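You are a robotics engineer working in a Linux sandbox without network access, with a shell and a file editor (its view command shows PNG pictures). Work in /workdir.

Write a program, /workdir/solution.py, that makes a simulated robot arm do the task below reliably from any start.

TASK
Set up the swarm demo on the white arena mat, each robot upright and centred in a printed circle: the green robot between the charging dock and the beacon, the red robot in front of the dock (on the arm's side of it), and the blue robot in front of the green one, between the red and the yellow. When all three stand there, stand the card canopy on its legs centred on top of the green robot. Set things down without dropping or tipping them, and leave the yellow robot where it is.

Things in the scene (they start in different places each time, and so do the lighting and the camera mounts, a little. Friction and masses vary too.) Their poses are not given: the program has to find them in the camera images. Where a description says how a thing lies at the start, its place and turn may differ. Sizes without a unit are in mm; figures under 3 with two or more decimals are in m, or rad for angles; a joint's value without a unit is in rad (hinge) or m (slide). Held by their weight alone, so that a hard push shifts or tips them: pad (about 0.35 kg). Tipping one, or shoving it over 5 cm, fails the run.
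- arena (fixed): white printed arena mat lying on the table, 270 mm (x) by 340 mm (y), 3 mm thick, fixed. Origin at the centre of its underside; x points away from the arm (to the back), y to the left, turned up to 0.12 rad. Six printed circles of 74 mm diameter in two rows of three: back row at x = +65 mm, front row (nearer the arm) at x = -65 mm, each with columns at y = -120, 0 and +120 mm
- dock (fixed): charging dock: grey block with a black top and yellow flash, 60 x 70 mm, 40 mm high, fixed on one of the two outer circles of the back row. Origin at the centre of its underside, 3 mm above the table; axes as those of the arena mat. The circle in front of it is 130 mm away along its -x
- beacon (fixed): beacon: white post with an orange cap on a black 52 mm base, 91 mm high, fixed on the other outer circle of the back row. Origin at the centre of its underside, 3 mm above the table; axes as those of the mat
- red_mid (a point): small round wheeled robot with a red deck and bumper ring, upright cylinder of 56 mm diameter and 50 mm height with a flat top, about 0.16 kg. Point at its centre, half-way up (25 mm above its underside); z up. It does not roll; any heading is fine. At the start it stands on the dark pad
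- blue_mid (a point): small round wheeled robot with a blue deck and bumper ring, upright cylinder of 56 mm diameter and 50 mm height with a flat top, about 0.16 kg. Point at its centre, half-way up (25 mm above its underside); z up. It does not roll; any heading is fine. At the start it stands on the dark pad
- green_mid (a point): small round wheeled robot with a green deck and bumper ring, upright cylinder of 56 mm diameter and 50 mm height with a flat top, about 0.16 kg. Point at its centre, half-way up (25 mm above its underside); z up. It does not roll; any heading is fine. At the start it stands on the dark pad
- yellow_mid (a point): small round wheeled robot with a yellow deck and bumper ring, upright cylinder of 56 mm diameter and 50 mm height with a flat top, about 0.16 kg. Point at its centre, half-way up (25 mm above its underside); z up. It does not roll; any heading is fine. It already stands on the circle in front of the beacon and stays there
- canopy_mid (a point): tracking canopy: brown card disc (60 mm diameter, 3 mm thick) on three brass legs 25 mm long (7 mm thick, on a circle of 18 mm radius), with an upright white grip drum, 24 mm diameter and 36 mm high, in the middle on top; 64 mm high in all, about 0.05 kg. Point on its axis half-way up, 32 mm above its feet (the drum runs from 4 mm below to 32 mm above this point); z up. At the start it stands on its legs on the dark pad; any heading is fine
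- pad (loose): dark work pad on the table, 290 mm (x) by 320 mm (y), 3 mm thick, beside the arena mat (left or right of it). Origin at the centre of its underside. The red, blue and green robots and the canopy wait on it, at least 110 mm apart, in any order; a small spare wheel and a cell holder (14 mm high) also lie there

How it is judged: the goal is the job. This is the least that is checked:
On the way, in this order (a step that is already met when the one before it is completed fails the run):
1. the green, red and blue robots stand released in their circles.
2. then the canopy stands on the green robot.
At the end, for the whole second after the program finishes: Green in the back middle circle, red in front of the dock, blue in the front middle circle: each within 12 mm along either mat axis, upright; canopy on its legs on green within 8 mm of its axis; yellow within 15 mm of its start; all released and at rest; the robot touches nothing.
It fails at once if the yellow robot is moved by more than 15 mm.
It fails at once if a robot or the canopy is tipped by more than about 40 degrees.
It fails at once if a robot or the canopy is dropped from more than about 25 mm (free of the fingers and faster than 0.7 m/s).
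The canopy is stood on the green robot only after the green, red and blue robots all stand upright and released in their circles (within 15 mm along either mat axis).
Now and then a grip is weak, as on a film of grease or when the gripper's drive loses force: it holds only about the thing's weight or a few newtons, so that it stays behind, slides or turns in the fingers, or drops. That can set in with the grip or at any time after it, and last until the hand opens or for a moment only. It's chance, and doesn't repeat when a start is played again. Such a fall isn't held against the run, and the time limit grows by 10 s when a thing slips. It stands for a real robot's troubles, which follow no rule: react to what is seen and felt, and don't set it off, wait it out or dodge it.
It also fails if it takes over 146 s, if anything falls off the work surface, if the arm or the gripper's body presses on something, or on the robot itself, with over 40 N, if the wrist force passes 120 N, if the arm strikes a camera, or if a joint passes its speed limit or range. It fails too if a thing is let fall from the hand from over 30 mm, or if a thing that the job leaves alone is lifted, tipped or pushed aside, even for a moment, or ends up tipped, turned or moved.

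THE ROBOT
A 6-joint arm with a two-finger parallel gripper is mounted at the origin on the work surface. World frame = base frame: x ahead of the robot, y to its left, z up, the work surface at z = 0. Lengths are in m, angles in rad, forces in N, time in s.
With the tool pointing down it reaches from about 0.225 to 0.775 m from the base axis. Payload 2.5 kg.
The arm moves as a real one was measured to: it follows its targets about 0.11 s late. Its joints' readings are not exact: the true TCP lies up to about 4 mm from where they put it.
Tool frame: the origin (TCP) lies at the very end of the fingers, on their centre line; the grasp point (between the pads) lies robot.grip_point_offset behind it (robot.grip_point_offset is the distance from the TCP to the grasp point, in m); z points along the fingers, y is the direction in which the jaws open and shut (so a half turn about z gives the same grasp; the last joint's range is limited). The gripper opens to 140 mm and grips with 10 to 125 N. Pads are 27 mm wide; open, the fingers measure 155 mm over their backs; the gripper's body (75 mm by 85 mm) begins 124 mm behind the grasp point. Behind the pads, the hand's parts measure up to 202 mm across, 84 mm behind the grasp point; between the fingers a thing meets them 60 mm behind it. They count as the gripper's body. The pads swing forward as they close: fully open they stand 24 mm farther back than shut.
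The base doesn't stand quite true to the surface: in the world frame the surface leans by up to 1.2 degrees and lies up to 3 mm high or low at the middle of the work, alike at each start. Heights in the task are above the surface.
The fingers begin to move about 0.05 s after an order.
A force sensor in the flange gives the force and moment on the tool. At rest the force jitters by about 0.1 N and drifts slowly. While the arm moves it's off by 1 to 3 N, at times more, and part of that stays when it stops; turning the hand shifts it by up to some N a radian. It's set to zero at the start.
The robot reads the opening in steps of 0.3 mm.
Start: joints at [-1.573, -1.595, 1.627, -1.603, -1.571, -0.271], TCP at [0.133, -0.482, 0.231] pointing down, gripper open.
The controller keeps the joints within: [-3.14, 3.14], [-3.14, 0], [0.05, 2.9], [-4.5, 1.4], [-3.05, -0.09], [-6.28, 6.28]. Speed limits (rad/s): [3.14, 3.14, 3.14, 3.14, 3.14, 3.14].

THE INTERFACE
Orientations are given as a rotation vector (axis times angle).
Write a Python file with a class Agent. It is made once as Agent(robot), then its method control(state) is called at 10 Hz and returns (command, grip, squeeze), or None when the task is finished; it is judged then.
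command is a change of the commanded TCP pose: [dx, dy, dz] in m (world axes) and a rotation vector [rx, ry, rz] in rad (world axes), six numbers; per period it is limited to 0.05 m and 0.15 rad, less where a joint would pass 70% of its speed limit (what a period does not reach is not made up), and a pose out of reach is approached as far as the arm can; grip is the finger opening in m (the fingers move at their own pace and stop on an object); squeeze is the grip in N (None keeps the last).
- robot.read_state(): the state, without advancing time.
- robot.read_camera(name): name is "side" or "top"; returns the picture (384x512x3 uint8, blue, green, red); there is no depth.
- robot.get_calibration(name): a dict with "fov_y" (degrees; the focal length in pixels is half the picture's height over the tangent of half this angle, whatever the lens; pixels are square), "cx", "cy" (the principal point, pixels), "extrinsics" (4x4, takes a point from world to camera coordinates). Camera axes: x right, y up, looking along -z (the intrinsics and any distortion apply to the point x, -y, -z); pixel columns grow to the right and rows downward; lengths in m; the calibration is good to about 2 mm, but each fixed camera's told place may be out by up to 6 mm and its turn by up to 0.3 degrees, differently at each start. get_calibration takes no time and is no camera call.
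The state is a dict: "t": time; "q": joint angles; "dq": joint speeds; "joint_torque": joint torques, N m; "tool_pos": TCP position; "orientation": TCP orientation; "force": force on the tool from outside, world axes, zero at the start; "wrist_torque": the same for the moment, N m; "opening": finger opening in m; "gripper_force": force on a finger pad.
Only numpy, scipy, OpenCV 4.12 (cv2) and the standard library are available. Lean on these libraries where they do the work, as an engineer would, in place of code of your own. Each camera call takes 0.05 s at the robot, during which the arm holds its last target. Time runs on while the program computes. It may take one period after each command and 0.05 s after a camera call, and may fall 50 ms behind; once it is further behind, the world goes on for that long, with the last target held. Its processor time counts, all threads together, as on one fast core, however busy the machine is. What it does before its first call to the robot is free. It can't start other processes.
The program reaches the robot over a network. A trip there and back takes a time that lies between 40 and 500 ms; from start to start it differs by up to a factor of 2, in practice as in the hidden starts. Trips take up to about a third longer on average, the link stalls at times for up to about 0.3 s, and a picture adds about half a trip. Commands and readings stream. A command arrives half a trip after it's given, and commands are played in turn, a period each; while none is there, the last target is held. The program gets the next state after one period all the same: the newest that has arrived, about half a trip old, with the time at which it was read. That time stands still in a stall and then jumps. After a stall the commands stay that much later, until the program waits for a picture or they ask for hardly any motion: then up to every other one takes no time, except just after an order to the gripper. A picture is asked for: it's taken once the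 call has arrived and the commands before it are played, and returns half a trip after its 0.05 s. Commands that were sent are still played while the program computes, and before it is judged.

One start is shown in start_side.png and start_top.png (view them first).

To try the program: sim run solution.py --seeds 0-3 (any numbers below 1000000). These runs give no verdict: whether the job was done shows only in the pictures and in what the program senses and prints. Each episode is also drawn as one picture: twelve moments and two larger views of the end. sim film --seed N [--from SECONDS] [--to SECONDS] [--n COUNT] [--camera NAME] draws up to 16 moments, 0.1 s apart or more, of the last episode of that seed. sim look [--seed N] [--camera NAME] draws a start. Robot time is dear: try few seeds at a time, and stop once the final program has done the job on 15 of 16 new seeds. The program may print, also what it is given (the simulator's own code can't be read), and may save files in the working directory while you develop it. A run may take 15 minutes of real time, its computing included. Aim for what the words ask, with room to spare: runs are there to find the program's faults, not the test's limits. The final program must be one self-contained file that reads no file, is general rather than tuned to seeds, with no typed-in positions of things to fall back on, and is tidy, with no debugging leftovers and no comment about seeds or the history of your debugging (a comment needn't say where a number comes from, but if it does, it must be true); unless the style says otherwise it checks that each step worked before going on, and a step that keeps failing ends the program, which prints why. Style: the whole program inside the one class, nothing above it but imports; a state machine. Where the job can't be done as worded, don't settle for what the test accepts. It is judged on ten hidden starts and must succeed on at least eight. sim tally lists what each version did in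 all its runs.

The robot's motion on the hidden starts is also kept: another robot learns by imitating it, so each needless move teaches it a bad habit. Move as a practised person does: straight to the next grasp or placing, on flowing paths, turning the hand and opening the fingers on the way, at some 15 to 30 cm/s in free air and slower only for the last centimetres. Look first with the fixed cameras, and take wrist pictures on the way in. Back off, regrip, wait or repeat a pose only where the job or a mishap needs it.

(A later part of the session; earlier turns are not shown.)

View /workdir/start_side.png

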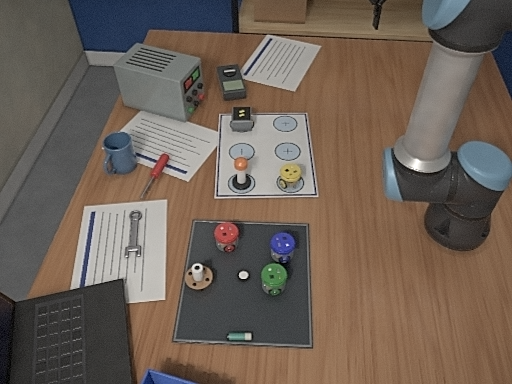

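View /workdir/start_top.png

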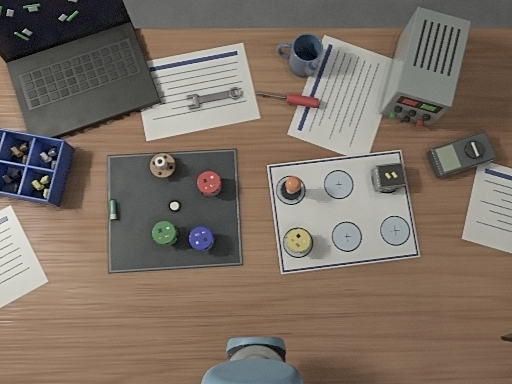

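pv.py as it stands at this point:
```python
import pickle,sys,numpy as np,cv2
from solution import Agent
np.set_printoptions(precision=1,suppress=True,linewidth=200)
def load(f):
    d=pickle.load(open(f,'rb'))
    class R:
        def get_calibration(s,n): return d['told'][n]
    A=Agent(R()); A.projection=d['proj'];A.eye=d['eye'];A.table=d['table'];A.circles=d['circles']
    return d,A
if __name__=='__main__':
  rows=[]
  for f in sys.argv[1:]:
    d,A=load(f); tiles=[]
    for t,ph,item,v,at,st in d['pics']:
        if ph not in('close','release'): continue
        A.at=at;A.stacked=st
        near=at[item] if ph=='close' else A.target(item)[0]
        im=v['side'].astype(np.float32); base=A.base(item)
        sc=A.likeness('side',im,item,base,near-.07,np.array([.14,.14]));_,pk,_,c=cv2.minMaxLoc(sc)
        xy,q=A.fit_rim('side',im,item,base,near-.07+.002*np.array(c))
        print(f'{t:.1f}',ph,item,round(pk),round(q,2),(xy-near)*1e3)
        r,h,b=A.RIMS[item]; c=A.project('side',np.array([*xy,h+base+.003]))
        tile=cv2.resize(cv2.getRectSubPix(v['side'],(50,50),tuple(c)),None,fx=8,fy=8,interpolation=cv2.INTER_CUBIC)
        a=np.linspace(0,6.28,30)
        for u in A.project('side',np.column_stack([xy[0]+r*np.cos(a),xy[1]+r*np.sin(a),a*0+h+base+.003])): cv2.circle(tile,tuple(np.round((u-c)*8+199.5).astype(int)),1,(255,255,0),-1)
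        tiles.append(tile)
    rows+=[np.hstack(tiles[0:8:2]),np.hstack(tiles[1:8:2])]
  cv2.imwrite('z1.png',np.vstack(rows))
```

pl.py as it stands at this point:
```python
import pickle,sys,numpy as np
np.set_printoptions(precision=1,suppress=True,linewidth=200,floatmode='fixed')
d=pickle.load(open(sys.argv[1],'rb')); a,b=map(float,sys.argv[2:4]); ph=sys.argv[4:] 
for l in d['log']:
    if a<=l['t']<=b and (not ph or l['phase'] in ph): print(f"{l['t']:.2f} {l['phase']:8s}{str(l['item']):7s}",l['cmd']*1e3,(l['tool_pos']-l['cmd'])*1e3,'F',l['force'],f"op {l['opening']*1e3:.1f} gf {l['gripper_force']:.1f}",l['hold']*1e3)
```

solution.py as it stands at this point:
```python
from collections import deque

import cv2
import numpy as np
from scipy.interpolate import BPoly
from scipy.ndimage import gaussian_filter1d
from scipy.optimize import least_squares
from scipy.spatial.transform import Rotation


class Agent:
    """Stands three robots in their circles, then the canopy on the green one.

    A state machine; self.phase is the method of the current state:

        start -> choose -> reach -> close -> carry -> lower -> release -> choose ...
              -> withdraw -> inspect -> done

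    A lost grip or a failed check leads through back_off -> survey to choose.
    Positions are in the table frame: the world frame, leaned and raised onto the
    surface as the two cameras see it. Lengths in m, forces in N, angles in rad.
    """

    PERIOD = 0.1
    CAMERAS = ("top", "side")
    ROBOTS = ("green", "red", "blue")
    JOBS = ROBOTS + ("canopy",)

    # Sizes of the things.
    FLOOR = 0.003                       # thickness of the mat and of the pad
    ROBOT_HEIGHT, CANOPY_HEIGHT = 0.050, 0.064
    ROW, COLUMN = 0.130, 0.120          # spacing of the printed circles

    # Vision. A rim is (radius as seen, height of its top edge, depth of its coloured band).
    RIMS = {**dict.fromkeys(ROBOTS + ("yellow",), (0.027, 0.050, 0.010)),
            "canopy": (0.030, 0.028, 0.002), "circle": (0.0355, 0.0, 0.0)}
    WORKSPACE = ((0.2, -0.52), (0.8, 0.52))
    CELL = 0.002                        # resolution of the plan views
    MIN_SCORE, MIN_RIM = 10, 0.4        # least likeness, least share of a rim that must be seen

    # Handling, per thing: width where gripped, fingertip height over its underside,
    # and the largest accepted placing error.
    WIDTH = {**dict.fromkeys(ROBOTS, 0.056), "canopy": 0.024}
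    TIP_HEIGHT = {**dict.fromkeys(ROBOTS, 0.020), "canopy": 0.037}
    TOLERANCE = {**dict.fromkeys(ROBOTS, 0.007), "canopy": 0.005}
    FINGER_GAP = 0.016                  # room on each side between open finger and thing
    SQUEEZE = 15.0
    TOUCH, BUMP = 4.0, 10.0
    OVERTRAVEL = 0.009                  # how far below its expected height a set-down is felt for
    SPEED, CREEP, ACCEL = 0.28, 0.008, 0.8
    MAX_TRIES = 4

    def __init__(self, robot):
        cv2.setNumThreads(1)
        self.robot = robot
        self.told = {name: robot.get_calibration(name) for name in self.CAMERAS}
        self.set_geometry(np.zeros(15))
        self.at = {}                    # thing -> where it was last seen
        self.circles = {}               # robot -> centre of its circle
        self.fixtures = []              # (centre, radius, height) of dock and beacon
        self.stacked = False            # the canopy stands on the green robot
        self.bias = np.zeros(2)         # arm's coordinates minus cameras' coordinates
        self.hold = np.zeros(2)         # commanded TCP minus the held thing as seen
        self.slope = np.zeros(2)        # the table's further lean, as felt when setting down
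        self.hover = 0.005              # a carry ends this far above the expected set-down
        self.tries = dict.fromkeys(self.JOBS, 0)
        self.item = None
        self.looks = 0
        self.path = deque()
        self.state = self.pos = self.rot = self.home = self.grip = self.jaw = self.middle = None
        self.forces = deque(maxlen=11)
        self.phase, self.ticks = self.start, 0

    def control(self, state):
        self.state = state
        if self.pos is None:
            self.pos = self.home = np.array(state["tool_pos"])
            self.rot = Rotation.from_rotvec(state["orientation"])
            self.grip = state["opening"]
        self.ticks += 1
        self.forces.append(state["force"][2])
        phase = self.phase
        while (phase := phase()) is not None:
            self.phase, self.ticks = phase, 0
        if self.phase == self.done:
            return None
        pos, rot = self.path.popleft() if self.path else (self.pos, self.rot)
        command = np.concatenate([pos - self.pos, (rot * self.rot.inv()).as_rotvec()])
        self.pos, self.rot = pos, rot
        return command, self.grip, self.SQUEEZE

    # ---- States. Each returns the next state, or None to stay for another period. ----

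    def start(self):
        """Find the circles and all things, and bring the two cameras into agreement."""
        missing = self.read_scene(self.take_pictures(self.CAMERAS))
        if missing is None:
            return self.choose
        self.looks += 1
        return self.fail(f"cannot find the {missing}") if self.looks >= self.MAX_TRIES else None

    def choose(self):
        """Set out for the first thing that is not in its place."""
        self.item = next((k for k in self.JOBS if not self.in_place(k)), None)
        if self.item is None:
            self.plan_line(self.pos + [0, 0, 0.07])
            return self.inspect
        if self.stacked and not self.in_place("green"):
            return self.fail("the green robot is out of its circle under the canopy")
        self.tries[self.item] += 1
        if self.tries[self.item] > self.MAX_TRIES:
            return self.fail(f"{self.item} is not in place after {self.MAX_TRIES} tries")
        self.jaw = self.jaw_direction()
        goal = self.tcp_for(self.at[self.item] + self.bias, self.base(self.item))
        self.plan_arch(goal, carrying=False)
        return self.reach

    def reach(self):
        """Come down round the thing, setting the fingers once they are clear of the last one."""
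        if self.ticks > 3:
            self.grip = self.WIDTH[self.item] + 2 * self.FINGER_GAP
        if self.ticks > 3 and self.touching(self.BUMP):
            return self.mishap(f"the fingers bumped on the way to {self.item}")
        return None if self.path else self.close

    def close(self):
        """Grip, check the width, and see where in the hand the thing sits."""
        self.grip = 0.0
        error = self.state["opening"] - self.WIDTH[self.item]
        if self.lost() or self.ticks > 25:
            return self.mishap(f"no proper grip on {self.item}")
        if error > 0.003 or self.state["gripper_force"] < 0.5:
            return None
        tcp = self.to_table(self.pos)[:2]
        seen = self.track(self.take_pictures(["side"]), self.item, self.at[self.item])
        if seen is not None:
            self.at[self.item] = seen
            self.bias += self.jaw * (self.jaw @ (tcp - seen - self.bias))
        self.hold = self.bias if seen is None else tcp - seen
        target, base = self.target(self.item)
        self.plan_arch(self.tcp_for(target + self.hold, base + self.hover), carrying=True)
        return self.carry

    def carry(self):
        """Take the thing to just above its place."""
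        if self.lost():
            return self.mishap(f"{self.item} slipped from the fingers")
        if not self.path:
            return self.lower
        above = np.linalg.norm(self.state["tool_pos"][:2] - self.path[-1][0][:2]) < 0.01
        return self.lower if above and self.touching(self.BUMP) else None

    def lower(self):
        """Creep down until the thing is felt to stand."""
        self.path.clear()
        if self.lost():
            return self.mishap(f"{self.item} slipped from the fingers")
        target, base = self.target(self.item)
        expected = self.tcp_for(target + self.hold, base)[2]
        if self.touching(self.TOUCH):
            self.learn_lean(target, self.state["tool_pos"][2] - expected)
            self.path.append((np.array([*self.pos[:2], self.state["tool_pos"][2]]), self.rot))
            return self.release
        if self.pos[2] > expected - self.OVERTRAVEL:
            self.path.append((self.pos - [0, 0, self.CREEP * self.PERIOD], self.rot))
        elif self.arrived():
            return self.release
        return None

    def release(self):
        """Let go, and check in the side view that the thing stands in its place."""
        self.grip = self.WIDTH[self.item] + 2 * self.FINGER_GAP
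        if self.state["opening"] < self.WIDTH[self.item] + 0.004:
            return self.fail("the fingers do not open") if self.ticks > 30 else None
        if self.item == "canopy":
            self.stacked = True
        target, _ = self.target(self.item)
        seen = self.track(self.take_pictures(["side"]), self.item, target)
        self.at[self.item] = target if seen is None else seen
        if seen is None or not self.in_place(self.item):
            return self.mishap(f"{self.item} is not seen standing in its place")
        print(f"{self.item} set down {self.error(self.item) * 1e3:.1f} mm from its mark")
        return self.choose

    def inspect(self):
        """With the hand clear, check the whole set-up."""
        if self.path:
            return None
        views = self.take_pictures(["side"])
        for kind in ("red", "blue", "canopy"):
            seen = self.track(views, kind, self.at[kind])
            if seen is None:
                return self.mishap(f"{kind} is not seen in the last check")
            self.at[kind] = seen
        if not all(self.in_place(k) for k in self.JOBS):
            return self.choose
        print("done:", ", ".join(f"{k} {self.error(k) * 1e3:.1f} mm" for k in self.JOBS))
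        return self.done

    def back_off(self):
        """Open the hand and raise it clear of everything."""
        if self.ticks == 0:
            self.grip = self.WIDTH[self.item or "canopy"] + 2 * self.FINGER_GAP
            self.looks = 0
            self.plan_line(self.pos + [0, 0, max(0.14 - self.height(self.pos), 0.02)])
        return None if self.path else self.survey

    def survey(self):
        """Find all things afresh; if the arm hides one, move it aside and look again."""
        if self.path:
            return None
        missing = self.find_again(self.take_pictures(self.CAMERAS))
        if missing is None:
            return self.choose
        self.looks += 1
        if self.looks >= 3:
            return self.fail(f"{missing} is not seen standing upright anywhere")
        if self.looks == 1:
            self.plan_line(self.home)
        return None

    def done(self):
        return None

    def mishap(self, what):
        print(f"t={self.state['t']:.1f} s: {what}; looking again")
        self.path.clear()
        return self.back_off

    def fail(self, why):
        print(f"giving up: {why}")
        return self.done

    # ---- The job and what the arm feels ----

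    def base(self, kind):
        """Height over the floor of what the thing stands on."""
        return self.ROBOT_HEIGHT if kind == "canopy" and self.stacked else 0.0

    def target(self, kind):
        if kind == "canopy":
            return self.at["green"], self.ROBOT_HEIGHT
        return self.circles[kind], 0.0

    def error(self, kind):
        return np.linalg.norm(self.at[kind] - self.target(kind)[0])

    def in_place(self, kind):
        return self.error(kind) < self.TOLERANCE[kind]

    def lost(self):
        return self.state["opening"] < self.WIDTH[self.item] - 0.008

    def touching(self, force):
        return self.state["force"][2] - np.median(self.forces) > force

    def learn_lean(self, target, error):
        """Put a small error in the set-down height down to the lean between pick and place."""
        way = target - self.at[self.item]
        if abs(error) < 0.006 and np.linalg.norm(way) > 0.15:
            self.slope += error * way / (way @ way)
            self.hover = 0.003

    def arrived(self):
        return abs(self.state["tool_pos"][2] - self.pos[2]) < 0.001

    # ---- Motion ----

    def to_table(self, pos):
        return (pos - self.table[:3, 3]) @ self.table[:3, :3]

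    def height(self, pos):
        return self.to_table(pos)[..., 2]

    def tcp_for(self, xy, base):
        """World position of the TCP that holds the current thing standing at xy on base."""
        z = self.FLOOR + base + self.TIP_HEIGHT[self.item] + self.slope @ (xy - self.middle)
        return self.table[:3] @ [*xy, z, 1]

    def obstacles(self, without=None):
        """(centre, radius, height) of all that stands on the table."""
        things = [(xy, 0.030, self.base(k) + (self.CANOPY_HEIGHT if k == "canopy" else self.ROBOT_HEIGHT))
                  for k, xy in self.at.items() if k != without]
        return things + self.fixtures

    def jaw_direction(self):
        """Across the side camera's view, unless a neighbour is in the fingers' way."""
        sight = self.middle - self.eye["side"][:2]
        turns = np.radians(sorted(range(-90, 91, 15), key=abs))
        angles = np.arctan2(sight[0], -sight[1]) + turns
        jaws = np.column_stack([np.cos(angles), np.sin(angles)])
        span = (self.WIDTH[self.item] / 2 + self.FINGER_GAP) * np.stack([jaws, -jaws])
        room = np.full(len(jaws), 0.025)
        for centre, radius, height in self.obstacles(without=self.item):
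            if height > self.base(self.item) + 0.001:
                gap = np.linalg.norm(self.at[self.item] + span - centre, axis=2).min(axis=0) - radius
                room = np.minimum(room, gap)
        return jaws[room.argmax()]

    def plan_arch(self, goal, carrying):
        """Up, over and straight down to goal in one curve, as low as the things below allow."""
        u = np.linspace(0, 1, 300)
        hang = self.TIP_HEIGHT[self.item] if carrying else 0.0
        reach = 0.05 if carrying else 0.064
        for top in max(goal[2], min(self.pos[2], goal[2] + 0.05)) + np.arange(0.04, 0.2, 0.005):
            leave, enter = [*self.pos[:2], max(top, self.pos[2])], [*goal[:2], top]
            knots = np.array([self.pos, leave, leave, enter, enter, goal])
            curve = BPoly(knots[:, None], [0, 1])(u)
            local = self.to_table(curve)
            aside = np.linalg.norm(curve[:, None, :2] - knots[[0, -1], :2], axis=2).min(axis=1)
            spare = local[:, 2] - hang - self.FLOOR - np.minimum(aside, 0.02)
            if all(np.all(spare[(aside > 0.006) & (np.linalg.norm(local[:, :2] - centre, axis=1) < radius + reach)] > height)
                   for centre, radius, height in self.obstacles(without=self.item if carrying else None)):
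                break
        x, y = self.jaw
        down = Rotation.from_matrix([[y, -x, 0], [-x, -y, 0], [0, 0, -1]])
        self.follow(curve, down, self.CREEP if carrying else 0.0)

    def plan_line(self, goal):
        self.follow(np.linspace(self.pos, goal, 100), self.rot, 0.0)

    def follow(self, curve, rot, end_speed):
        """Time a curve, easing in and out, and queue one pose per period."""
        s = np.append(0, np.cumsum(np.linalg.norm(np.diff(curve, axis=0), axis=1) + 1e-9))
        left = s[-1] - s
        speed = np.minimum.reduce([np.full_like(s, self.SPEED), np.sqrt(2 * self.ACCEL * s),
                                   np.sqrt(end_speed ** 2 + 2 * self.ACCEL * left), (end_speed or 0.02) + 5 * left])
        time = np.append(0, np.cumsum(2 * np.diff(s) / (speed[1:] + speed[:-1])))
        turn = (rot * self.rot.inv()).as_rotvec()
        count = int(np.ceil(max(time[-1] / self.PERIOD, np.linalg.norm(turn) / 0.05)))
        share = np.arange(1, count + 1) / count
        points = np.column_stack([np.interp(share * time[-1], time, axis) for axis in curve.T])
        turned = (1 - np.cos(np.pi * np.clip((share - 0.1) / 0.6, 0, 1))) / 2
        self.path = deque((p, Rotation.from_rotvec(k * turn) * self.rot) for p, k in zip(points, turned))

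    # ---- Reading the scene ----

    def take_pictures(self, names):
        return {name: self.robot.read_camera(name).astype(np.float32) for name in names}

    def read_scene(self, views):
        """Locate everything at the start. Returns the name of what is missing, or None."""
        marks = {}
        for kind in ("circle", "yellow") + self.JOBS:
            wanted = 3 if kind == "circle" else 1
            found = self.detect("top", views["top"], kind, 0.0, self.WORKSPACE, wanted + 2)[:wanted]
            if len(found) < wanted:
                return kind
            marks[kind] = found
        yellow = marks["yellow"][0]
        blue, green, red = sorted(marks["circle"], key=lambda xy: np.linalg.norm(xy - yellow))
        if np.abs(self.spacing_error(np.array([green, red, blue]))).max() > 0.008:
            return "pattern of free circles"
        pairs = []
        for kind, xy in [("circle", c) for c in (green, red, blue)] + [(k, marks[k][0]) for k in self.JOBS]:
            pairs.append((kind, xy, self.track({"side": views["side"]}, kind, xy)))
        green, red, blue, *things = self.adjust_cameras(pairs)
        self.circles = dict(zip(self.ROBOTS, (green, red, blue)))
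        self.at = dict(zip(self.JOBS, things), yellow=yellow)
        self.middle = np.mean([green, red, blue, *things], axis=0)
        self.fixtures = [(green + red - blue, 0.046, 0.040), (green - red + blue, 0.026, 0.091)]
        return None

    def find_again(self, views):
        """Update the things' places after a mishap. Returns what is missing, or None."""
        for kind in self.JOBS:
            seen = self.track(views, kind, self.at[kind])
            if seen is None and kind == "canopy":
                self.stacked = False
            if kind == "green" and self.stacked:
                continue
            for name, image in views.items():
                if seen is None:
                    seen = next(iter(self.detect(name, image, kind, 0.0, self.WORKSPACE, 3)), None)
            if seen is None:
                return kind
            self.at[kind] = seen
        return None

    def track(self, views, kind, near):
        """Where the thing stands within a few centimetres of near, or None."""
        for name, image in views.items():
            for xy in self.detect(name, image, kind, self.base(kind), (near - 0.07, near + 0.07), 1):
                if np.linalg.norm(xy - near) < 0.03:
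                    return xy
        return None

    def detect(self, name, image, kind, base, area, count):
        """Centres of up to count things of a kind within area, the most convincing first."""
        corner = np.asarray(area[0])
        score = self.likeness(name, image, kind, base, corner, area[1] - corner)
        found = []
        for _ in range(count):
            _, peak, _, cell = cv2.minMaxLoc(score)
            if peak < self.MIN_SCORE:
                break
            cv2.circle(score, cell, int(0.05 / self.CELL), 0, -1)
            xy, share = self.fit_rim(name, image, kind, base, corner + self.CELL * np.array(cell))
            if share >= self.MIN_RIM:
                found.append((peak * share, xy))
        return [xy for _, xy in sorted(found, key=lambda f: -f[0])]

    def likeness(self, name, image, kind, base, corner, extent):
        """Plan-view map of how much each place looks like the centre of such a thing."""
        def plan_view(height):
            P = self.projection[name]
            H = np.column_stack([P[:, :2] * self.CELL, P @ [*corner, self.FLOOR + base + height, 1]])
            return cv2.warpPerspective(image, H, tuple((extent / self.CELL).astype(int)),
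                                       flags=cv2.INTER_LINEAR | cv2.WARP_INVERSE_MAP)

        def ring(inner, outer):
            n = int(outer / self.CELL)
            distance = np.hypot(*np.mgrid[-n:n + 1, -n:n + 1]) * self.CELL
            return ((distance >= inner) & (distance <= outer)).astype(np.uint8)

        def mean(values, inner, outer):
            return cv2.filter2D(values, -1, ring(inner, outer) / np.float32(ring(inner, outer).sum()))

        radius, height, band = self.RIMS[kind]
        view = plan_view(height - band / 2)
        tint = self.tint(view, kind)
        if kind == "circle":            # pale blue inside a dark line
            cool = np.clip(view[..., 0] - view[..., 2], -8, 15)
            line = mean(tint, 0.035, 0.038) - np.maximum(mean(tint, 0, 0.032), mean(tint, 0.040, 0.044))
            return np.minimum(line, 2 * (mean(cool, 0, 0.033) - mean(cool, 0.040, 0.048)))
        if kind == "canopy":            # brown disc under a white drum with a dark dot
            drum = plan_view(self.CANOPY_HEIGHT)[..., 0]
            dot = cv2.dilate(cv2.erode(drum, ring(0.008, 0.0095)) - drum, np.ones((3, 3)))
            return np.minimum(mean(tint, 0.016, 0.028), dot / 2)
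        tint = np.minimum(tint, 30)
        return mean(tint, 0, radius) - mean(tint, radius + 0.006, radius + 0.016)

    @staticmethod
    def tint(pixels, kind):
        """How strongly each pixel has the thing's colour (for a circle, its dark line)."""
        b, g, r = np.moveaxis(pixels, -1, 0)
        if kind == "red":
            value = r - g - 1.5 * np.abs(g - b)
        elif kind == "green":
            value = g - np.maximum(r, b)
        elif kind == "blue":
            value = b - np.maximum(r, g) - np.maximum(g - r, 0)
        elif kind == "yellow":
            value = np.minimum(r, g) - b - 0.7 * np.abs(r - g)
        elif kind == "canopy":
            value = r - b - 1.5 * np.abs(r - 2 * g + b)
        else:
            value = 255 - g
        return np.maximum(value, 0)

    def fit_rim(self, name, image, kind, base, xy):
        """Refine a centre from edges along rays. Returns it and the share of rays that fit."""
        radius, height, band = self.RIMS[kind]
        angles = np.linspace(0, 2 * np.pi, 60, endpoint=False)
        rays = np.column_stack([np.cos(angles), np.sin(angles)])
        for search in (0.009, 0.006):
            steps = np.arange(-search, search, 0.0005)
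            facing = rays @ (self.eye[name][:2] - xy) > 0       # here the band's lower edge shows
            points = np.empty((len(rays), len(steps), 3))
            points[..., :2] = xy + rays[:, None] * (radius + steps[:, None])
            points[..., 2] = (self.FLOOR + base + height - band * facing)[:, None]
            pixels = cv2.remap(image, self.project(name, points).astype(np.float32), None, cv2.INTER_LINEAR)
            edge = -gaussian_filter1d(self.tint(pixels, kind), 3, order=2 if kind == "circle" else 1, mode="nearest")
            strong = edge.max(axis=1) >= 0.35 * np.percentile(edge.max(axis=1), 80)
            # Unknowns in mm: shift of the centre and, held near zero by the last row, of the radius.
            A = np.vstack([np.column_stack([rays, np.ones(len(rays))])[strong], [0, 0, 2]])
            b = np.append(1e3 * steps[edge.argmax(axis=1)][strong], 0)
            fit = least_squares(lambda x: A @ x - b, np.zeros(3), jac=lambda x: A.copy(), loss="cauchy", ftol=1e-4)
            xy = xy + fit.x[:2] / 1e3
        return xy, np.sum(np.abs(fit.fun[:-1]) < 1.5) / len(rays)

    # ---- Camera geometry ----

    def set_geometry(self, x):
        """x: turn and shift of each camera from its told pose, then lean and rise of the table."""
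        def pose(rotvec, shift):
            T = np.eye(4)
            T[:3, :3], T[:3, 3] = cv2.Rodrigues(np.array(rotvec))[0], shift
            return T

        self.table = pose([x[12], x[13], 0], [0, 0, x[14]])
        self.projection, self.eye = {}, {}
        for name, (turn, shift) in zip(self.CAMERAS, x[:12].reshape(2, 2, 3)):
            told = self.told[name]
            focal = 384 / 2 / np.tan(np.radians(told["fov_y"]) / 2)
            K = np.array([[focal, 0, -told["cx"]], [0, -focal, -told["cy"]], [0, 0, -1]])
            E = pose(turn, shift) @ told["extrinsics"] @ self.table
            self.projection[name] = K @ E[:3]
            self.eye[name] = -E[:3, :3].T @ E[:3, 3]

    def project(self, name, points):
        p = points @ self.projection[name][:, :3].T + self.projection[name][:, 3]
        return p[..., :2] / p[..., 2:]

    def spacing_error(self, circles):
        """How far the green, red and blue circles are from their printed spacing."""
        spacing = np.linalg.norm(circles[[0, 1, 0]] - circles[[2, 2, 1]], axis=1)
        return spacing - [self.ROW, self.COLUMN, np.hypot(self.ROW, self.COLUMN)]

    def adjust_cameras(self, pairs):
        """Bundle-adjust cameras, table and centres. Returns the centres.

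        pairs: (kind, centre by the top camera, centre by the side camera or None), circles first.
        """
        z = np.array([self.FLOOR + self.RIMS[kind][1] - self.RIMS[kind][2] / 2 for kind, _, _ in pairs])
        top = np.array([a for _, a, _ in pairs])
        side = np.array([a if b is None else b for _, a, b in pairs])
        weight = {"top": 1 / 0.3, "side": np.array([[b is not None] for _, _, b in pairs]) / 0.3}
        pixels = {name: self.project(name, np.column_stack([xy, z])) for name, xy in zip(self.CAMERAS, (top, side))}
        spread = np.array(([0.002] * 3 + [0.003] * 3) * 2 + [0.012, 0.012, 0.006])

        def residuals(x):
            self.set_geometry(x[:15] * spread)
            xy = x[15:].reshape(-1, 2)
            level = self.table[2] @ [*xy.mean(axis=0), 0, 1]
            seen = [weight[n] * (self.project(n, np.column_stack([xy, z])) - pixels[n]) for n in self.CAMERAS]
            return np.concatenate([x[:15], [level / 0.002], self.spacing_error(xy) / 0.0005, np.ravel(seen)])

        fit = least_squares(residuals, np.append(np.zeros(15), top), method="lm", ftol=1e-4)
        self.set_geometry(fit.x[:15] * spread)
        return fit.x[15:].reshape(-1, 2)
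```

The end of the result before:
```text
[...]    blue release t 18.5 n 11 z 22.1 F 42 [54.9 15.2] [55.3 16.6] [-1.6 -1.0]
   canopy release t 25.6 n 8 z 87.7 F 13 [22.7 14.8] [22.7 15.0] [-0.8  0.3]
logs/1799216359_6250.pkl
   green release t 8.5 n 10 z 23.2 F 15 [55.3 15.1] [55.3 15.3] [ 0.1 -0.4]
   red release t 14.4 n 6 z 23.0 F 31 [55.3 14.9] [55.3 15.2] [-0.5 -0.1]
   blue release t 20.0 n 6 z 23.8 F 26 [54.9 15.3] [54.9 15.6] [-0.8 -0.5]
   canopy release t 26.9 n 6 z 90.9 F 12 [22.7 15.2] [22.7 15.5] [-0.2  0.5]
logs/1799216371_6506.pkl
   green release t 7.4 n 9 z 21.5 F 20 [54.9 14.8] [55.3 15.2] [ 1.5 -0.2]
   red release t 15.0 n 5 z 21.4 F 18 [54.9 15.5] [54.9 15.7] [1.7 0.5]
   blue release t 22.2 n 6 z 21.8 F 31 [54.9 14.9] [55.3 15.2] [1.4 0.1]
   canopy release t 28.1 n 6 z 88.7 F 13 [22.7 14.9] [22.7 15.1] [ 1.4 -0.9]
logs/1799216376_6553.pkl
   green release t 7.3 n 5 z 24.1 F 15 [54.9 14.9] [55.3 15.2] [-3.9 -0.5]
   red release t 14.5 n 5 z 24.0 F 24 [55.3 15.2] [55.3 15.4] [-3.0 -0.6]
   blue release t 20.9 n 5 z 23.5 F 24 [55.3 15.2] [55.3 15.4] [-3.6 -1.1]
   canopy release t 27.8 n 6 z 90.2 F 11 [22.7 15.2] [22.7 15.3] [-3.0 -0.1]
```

```bash
cd /workdir; cat > pc.py <<'E'
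from pv import *
rows=[]
for f in sys.argv[1:]:
    d,A=load(f); tiles=[]
    for t,ph,item,v,at,st in d['pics']:
        if not(item=='canopy' or ph=='inspect'): continue
        item='canopy'
        A.at=at;A.stacked=st
        near=at[item] if ph=='close' else A.target(item)[0]
        im=v['side'].astype(np.float32); base=A.base(item)
        sc=A.likeness('side',im,item,base,near-.07,np.array([.14,.14]));_,pk,_,c=cv2.minMaxLoc(sc)
        xy,q=A.fit_rim('side',im,item,base,near-.07+.002*np.array(c))
        print(f'{t:.1f}',ph,item,round(pk),round(q,2),(xy-near)*1e3,(np.array(c)*2-70), (at['green']-A.circles['green'])*1e3)
        r,h,b=A.RIMS[item]; c=A.project('side',np.array([*xy,h+base+.003]))
        tile=cv2.resize(cv2.getRectSubPix(v['side'],(48,48),tuple(c)),None,fx=6,fy=6,interpolation=cv2.INTER_CUBIC)
        a=np.linspace(0,6.28,30)
        for u in A.project('side',np.vstack([np.column_stack([xy[0]+r*np.cos(a),xy[1]+r*np.sin(a),a*0+h+base+.003]),[*xy,base+.067]])): cv2.circle(tile,tuple(np.round((u-c)*6+143.5).astype(int)),1,(255,255,0),-1)
        tiles.append(tile)
    rows+=[np.hstack(tiles[:3])]
cv2.imwrite('z1.png',np.hstack([np.vstack(rows[:4]),np.vstack(rows[4:8])]))
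E
python3 pc.py logs/*; python3 pl.py logs/1799216252_4731.pkl 9 27 carry close| awk '{print $1,$3,$(NF-4),$(NF-3),$(NF-2)}' | paste - - - - 
```

View /workdir/z1.png

```text
22.8 close canopy 31 0.5 [-0.2  0.9] [0 4] [-1.3  2.2]
26.0 release canopy 34 0.68 [ 0.3 -2. ] [ 0 -2] [-1.3  2.2]
27.0 inspect canopy 38 0.68 [-0.3 -3. ] [ 0 -2] [-1.3  2.2]
22.9 close canopy 23 0.57 [ 1.6 -1.5] [0 2] [-0.3  0.4]
26.2 release canopy 26 0.53 [-0.4 -0.3] [0 0] [-0.3  0.4]
27.2 inspect canopy 29 0.5 [-0.9 -2.7] [-2  0] [-0.3  0.4]
23.4 close canopy 26 0.73 [-0.5 -0.3] [0 2] [-0.2 -0.1]
27.2 release canopy 22 0.48 [ 1.  -4.4] [ 0 -2] [-0.2 -0.1]
28.2 inspect canopy 24 0.67 [-0.5 -3.2] [ 0 -2] [-0.2 -0.1]
22.7 close canopy 28 0.73 [0.1 0. ] [2 2] [-0.7  0.6]
26.5 release canopy 28 0.5 [ 0.9 -4.2] [ 0 -2] [-0.7  0.6]
27.5 inspect canopy 29 0.52 [ 0.2 -1.2] [ 0 -2] [-0.7  0.6]
21.9 close canopy 25 0.68 [-0.9 -0.5] [-2  4] [0.  0.9]
25.8 release canopy 27 0.58 [ 1.5 -0.4] [0 0] [0.  0.9]
26.7 inspect canopy 31 0.65 [ 1.1 -1.2] [0 0] [0.  0.9]
23.4 close canopy 21 0.72 [-0.6 -0.6] [-2  2] [1.7 2.4]
27.1 release canopy 19 0.53 [ 3.1 -3.7] [ 2 -2] [1.7 2.4]
28.1 inspect canopy 20 0.58 [ 2.7 -4. ] [ 2 -2] [1.7 2.4]
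25.1 close canopy 28 0.57 [0.  0.9] [0 4] [0.8 0.9]
28.3 release canopy 32 0.52 [ 1.1 -2.2] [2 0] [0.8 0.9]
29.3 inspect canopy 33 0.57 [ 1.7 -1.6] [2 0] [0.8 0.9]
24.2 close canopy 26 0.7 [-0.6 -0.4] [0 2] [0.6 1.5]
27.9 release canopy 28 0.57 [ 2.5 -0.6] [2 0] [0.6 1.5]
28.9 inspect canopy 31 0.58 [ 1.9 -0.6] [2 0] [0.6 1.5]
10.43 red 88.1 gf 0.0	10.53 red 88.1 gf 0.0	10.62 red 82.0 gf 0.0	10.73 red 55.3 gf 6.5
11.05 red 54.9 gf 15.7	11.15 red 54.9 gf 15.5	11.25 red 54.9 gf 15.5	11.35 red 54.9 gf 15.5
11.45 red 54.9 gf 15.5	11.55 red 54.9 gf 15.5	11.65 red 54.9 gf 15.5	11.75 red 54.9 gf 15.5
11.85 red 54.9 gf 15.5	11.95 red 54.9 gf 15.5	12.05 red 54.9 gf 15.5	12.15 red 54.9 gf 15.5
12.25 red 54.9 gf 15.5	12.35 red 54.9 gf 15.5	12.45 red 54.9 gf 15.5	12.55 red 54.9 gf 15.5
12.65 red 54.9 gf 15.5	12.75 red 54.9 gf 15.5	12.85 red 54.9 gf 15.5	12.95 red 54.9 gf 15.5
15.77 blue 88.1 gf 0.0	15.87 blue 88.1 gf 0.0	15.97 blue 80.0 gf 0.0	16.07 blue gf 6.9 [
16.38 blue gf 15.0 [	16.48 blue gf 15.1 [	16.58 blue gf 15.2 [	16.68 blue gf 15.2 [
16.78 blue gf 15.2 [	16.88 blue gf 15.2 [	16.98 blue gf 15.2 [	17.08 blue gf 15.2 [
17.18 blue gf 15.2 [	17.28 blue gf 15.2 [	17.38 blue gf 15.2 [	17.48 blue gf 15.2 [
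17.58 blue gf 15.2 [	17.68 blue gf 15.2 [	17.78 blue gf 15.1 [	17.88 blue gf 15.1 [
17.98 blue gf 15.1 [	18.08 blue gf 15.1 [	18.18 blue gf 15.2 [	18.28 blue gf 15.2 [
18.38 blue gf 15.2 [	18.48 blue gf 15.2 [	22.40 canopy gf 0.0 [	22.50 canopy gf 0.0 [
22.60 canopy gf 0.0 [	22.70 canopy 23.4 gf 5.1	23.02 canopy 22.7 gf 14.9	23.12 canopy 22.7 gf 14.7
23.22 canopy 22.7 gf 14.7	23.32 canopy 22.7 gf 14.7	23.42 canopy 22.7 gf 14.7	23.52 canopy 22.7 gf 14.7
23.62 canopy 22.7 gf 14.7	23.72 canopy 22.7 gf 14.7	23.82 canopy 22.7 gf 14.7	23.92 canopy 22.7 gf 14.7
24.02 canopy 22.7 gf 14.7	24.12 canopy 22.7 gf 14.7	24.22 canopy 22.7 gf 14.7	24.32 canopy 22.7 gf 14.7
24.42 canopy 22.7 gf 14.7	24.52 canopy 22.7 gf 14.7	24.62 canopy 22.7 gf 14.7	24.72 canopy 22.7 gf 14.7
24.82 canopy 22.7 gf 14.7	24.92 canopy 22.7 gf 14.7	25.02 canopy 22.7 gf 14.7	25.12 canopy 22.7 gf 14.7
25.22 canopy 22.7 gf 14.7	25.32 canopy 22.7 gf 14.7	25.41 canopy 22.7 gf 14.7	25.52 canopy 22.7 gf 14.7
25.62 canopy 22.7 gf 14.7	25.71 canopy 22.7 gf 14.7
```

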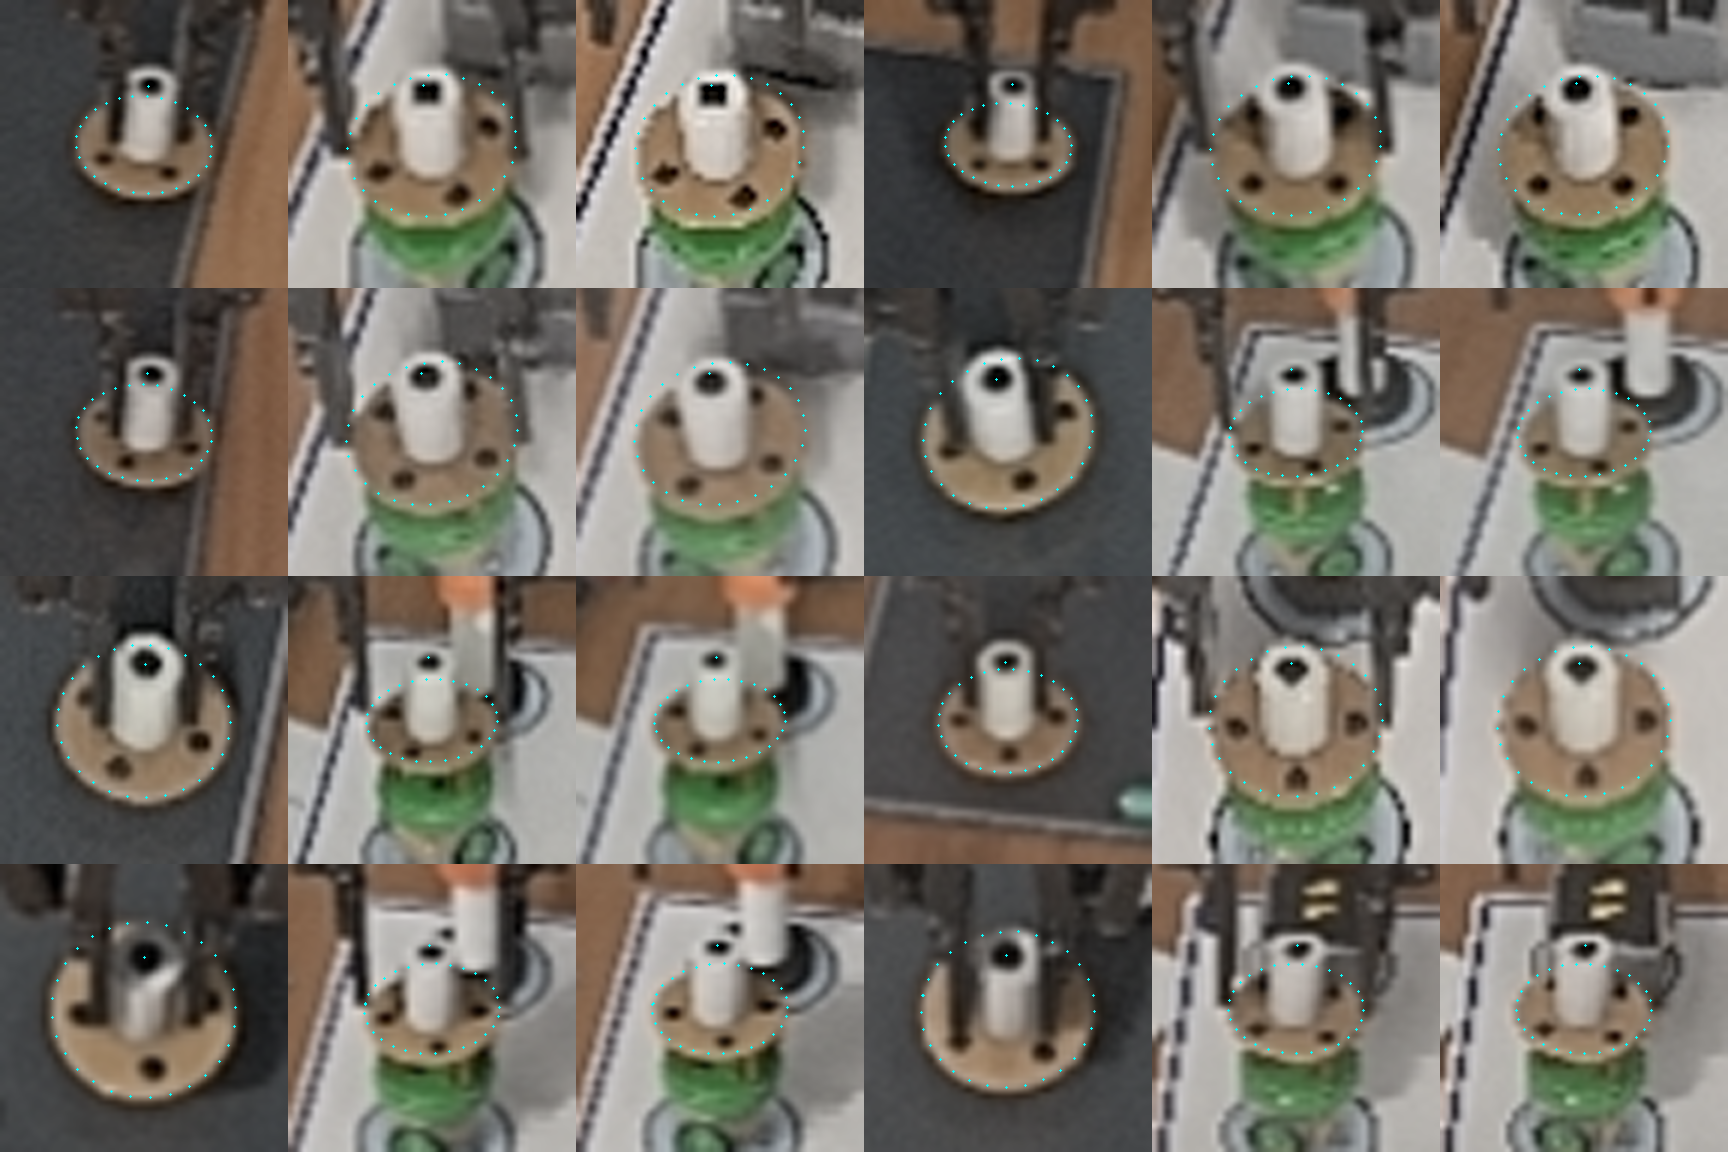

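```bash
cd /workdir; python3 - <<'E'
s=open('solution.py').read()
def rep(a,b):
    global s
    assert s.count(a)==1,a
    s=s.replace(a,b)
def between(a,b,new):
    global s
    i=s.index(a); j=s.index(b,i)
    s=s[:i]+new+s[j:]
rep('''"canopy": (0.030, 0.028, 0.002), "circle": (0.0355, 0.0, 0.0)}''','''"canopy": (0.030, 0.028, 0.002), "dot": (0.0055, 0.064, 0.0), "circle": (0.0355, 0.0, 0.0)}''')
rep("for search in (0.009, 0.006):","for search in np.minimum([0.009, 0.006], radius):")
rep('''            if share >= self.MIN_RIM:
''','''            if kind == "canopy":        # the dot on the drum is sharper than the card's rim
                xy, _ = self.fit_rim(name, image, "dot", base, xy)
            if share >= self.MIN_RIM:
''')
rep("(for a circle, its dark line)","(for a circle or the dot, how dark it is)")
rep("MIN_SCORE, MIN_RIM = 10, 0.4 ","MIN_SCORE, MIN_RIM = 10, 0.35")
rep('''        z = np.array([self.FLOOR + self.RIMS[kind][1] - self.RIMS[kind][2] / 2 for kind, _, _ in pairs])
''','''        rims = np.array([self.RIMS["dot" if kind == "canopy" else kind] for kind, _, _ in pairs])
        z = self.FLOOR + rims[:, 1] - rims[:, 2] / 2
''')
rep('''        if self.stacked and not self.in_place("green"):
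            return self.fail("the green robot is out of its circle under the canopy")
''','')
rep('''        self.jaw = self.jaw_direction()
        goal = self.tcp_for(self.at[self.item] + self.bias, self.base(self.item))
        self.plan_arch(goal, carrying=False)
''','''        goal = self.tcp_for(self.at[self.item] + self.bias, self.base(self.item))
        if np.linalg.norm(goal - self.pos) < self.FINGER_GAP:       # still between the open fingers
            self.plan_line(goal)
        else:
            self.jaw = self.jaw_direction()
            self.plan_arch(goal, carrying=False)
''')
between('''        if self.item == "canopy":
            self.stacked = True''','    def inspect','''        if self.item == "canopy":
            self.stacked = True
        seen = self.track("side", self.picture("side"), self.item, self.target(self.item)[0])
        if seen is None:
            return self.mishap(f"{self.item} is not seen standing in its place")
        self.at[self.item] = seen
        print(f"{self.item} set down {self.error(self.item) * 1e3:.1f} mm from its mark")
        return self.choose

''')
rep('''        views = self.take_pictures(["side"])
''','''        image = self.picture("side")
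''')
rep("seen = self.track(views, kind, self.at[kind])\n            if seen is None:\n                return self.mishap","seen = self.track(\"side\", image, kind, self.at[kind])\n            if seen is None:\n                return self.mishap")
rep('self.track(self.take_pictures(["side"]), self.item, self.at[self.item])','self.track("side", self.picture("side"), self.item, self.at[self.item])')
rep("self.read_scene(self.take_pictures(self.CAMERAS))",'self.read_scene(self.picture("top"), self.picture("side"))')
between("    def back_off","    def done",'''    def back_off(self):
        """Open the hand and raise it. A thing that merely stayed behind is taken again at once."""
        if self.ticks == 0:
            if self.item is not None:
                self.grip = self.WIDTH[self.item] + 2 * self.FINGER_GAP
            self.plan_line(self.pos + [0, 0, max(0.14 - self.height(self.pos), 0.01)])
        if self.path:
            return None
        if self.item is not None and not self.stacked:
            seen = self.track("side", self.picture("side"), self.item, self.at[self.item])
            if seen is not None and np.linalg.norm(seen - self.at[self.item]) < 0.008:
                self.at[self.item] = seen
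                return self.choose
        drawn_in = np.append(0.30 * self.pos[:2] / np.linalg.norm(self.pos[:2]), self.pos[2])
        self.lookouts, self.looks = deque([drawn_in, self.home]), 0
        return self.survey

    def survey(self):
        """Find all things afresh and at rest, moving the arm aside if it hides one."""
        if self.path or not self.arrived():
            return None
        before = dict(self.at)
        missing = self.find_again(self.picture("top"))
        self.looks += 1
        if missing is None and all(np.linalg.norm(self.at[k] - before[k]) < 0.003 for k in self.JOBS):
            return self.choose
        if self.looks > 10:
            return self.fail("the things do not come to rest")
        if missing is not None:
            if not self.lookouts:
                return self.fail(f"{missing} is not seen standing upright anywhere")
            self.plan_line(self.lookouts.popleft())
        return None

''')
rep("        self.looks = 0\n        self.path","        self.looks, self.lookouts = 0, deque()\n        self.path")
rep('''abs(self.state["tool_pos"][2] - self.pos[2]) < 0.001''','''np.linalg.norm(self.state["tool_pos"] - self.pos) < 0.002''')
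between("    def take_pictures","        marks = {}",'''    def picture(self, name):
        return self.robot.read_camera(name).astype(np.float32)

    def read_scene(self, top, side):
        """Locate everything at the start. Returns the name of what is missing, or None."""
''')
rep('views["top"]','top')
rep('self.track({"side": views["side"]}, kind, xy)','self.track("side", side, kind, xy)')
between("    def find_again","    def detect",'''    def find_again(self, top):
        """Update the things' places from the top view. Returns what is missing, or None."""
        self.stacked = True
        seen = self.track("top", top, "canopy", self.at["green"])
        self.stacked = seen is not None
        if self.stacked:
            self.at["canopy"] = seen
        for kind in ("red", "blue") if self.stacked else self.JOBS:
            found = self.detect("top", top, kind, 0.0, self.WORKSPACE, 3)
            if not found:
                return kind
            self.at[kind] = found[0]
        return None

    def track(self, name, image, kind, near):
        """Where the thing stands within a few centimetres of near, or None."""
        found = self.detect(name, image, kind, self.base(kind), (near - 0.06, near + 0.06), 1)
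        return found[0] if found and np.linalg.norm(found[0] - near) < 0.03 else None

''')
rep("if abs(error) < 0.006 and","if abs(error) < self.hover and")
open('solution.py','w').write(s)
E
python3 pc.py logs/* >/dev/null; cat > t2.py <<'E'
from pv import *
import glob
print('canopy by dot')
for f in sorted(glob.glob('logs/*')):
    d,A=load(f); o=[]
    for t,ph,item,v,at,st in d['pics']:
        if not(item=='canopy' or ph=='inspect'): continue
        A.at=at;A.stacked=st
        near=at['canopy'] if ph=='close' else at['green']
        o.append((A.track('side',v['side'].astype(np.float32),'canopy',near)-near)*1e3)
    print(o,(at['green']-A.circles['green'])*1e3)
print('candidates: true, best false')
S=[pickle.load(open(f,'rb')) for f in glob.glob('data/*')]
S=[(d['top'],d['side'],{n:d[n+'_c'] for n in('top','side')}) for d in S]
for top,side,told in S:
    class R:
        def get_calibration(s,n): return told[n]
    A=Agent(R()); top=top.astype(np.float32); o=''
    for kind in A.JOBS:
        c=np.array(A.WORKSPACE[0]); sc=A.likeness('top',top,kind,0,c,A.WORKSPACE[1]-c); o+=' | '+kind
        for i in range(3):
            _,pk,_,cell=cv2.minMaxLoc(sc); cv2.circle(sc,cell,25,0,-1)
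            xy,q=A.fit_rim('top',top,kind,0,c+.002*np.array(cell)); 
            if pk>9:o+=f' {pk:.0f}/{q:.2f}'+(f'@{xy[0]:.2f},{xy[1]:.2f}' if i and q>.3 else '')
    print(A.read_scene(top,side.astype(np.float32)),o)
E
python3 t2.py
```

```text
canopy by dot
[array([-1.1,  0.7]), array([-1.7,  0.4]), array([-1.7,  0.4])] [-1.3  2.2]
[array([-0.2, -0.7]), array([-2. ,  1.1]), array([-2.1,  1. ])] [-0.3  0.4]
[array([-0.9, -0.7]), array([-0.1, -0.7]), array([-0.1, -0.6])] [-0.2 -0.1]
[array([-0.3,  0.2]), array([-0.2,  0.7]), array([-0.3,  0.7])] [-0.7  0.6]
[array([-1.3,  0.3]), array([0.2, 1.5]), array([0.1, 1.6])] [0.  0.9]
[array([-0.8, -0.9]), array([1.5, 0.5]), array([1.4, 0.5])] [1.7 2.4]
[array([-0.2,  0.9]), array([0.7, 0.3]), array([0.7, 0.2])] [0.8 0.9]
[array([-1. , -0.2]), array([1.4, 2.7]), array([1.4, 2.7])] [0.6 1.5]
candidates: true, best false
None  | green 28/0.98 | red 29/1.00 18/0.43@0.75,-0.11 11/0.57@0.62,0.33 | blue 29/1.00 13/0.30 12/0.32@0.59,0.51 | canopy 29/0.87 19/0.22 16/0.18
None  | green 27/0.97 | red 29/1.00 14/0.25 12/0.37@0.76,-0.15 | blue 29/1.00 14/0.23 14/0.28 | canopy 34/0.83 20/0.15 17/0.20
None  | green 27/0.97 | red 27/0.97 16/0.45@0.71,-0.10 10/0.73@0.63,0.33 | blue 29/0.98 15/0.27 12/0.30 | canopy 25/0.82 16/0.22 14/0.28
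None  | green 27/0.98 | red 29/0.98 17/0.23 | blue 29/1.00 12/0.22 10/0.32@0.60,0.52 | canopy 34/0.93 23/0.20 17/0.22
None  | green 28/0.98 | red 29/1.00 17/0.47@0.76,-0.08 | blue 29/0.98 12/0.30 11/0.27 | canopy 34/0.92 18/0.23 15/0.25
None  | green 28/1.00 | red 28/0.97 18/0.38@0.73,-0.11 | blue 29/0.97 14/0.37@0.65,0.52 11/0.42@0.63,0.45 | canopy 30/0.93 16/0.10 11/0.23
None  | green 29/1.00 | red 29/1.00 18/0.33@0.70,-0.08 9/0.32@0.75,-0.39 | blue 28/1.00 13/0.32@0.58,0.51 13/0.33@0.62,0.45 | canopy 27/0.83 16/0.27 14/0.17
None  | green 28/1.00 | red 28/0.95 19/0.20 | blue 27/0.93 15/0.18 13/0.27 | canopy 30/0.88 17/0.18 13/0.58@0.63,0.36
None  | green 28/1.00 | red 29/0.98 17/0.42@0.73,-0.07 10/0.58@0.55,0.38 | blue 29/1.00 14/0.23 13/0.37@0.62,0.45 | canopy 36/0.78 19/0.22 15/0.28
None  | green 28/1.00 | red 29/1.00 18/0.40@0.70,-0.08 | blue 29/1.00 13/0.22 13/0.32@0.59,0.51 | canopy 29/0.90 15/0.15 13/0.63@0.39,0.52
None  | green 26/0.95 | red 27/0.93 16/0.15 | blue 27/0.95 14/0.28 12/0.35@0.59,0.51 | canopy 24/0.82 17/0.13 12/0.18
None  | green 28/1.00 | red 29/0.95 18/0.27 9/0.50@0.52,-0.31 | blue 29/1.00 14/0.27 13/0.32@0.59,0.51 | canopy 25/0.88 17/0.13 12/0.20
```

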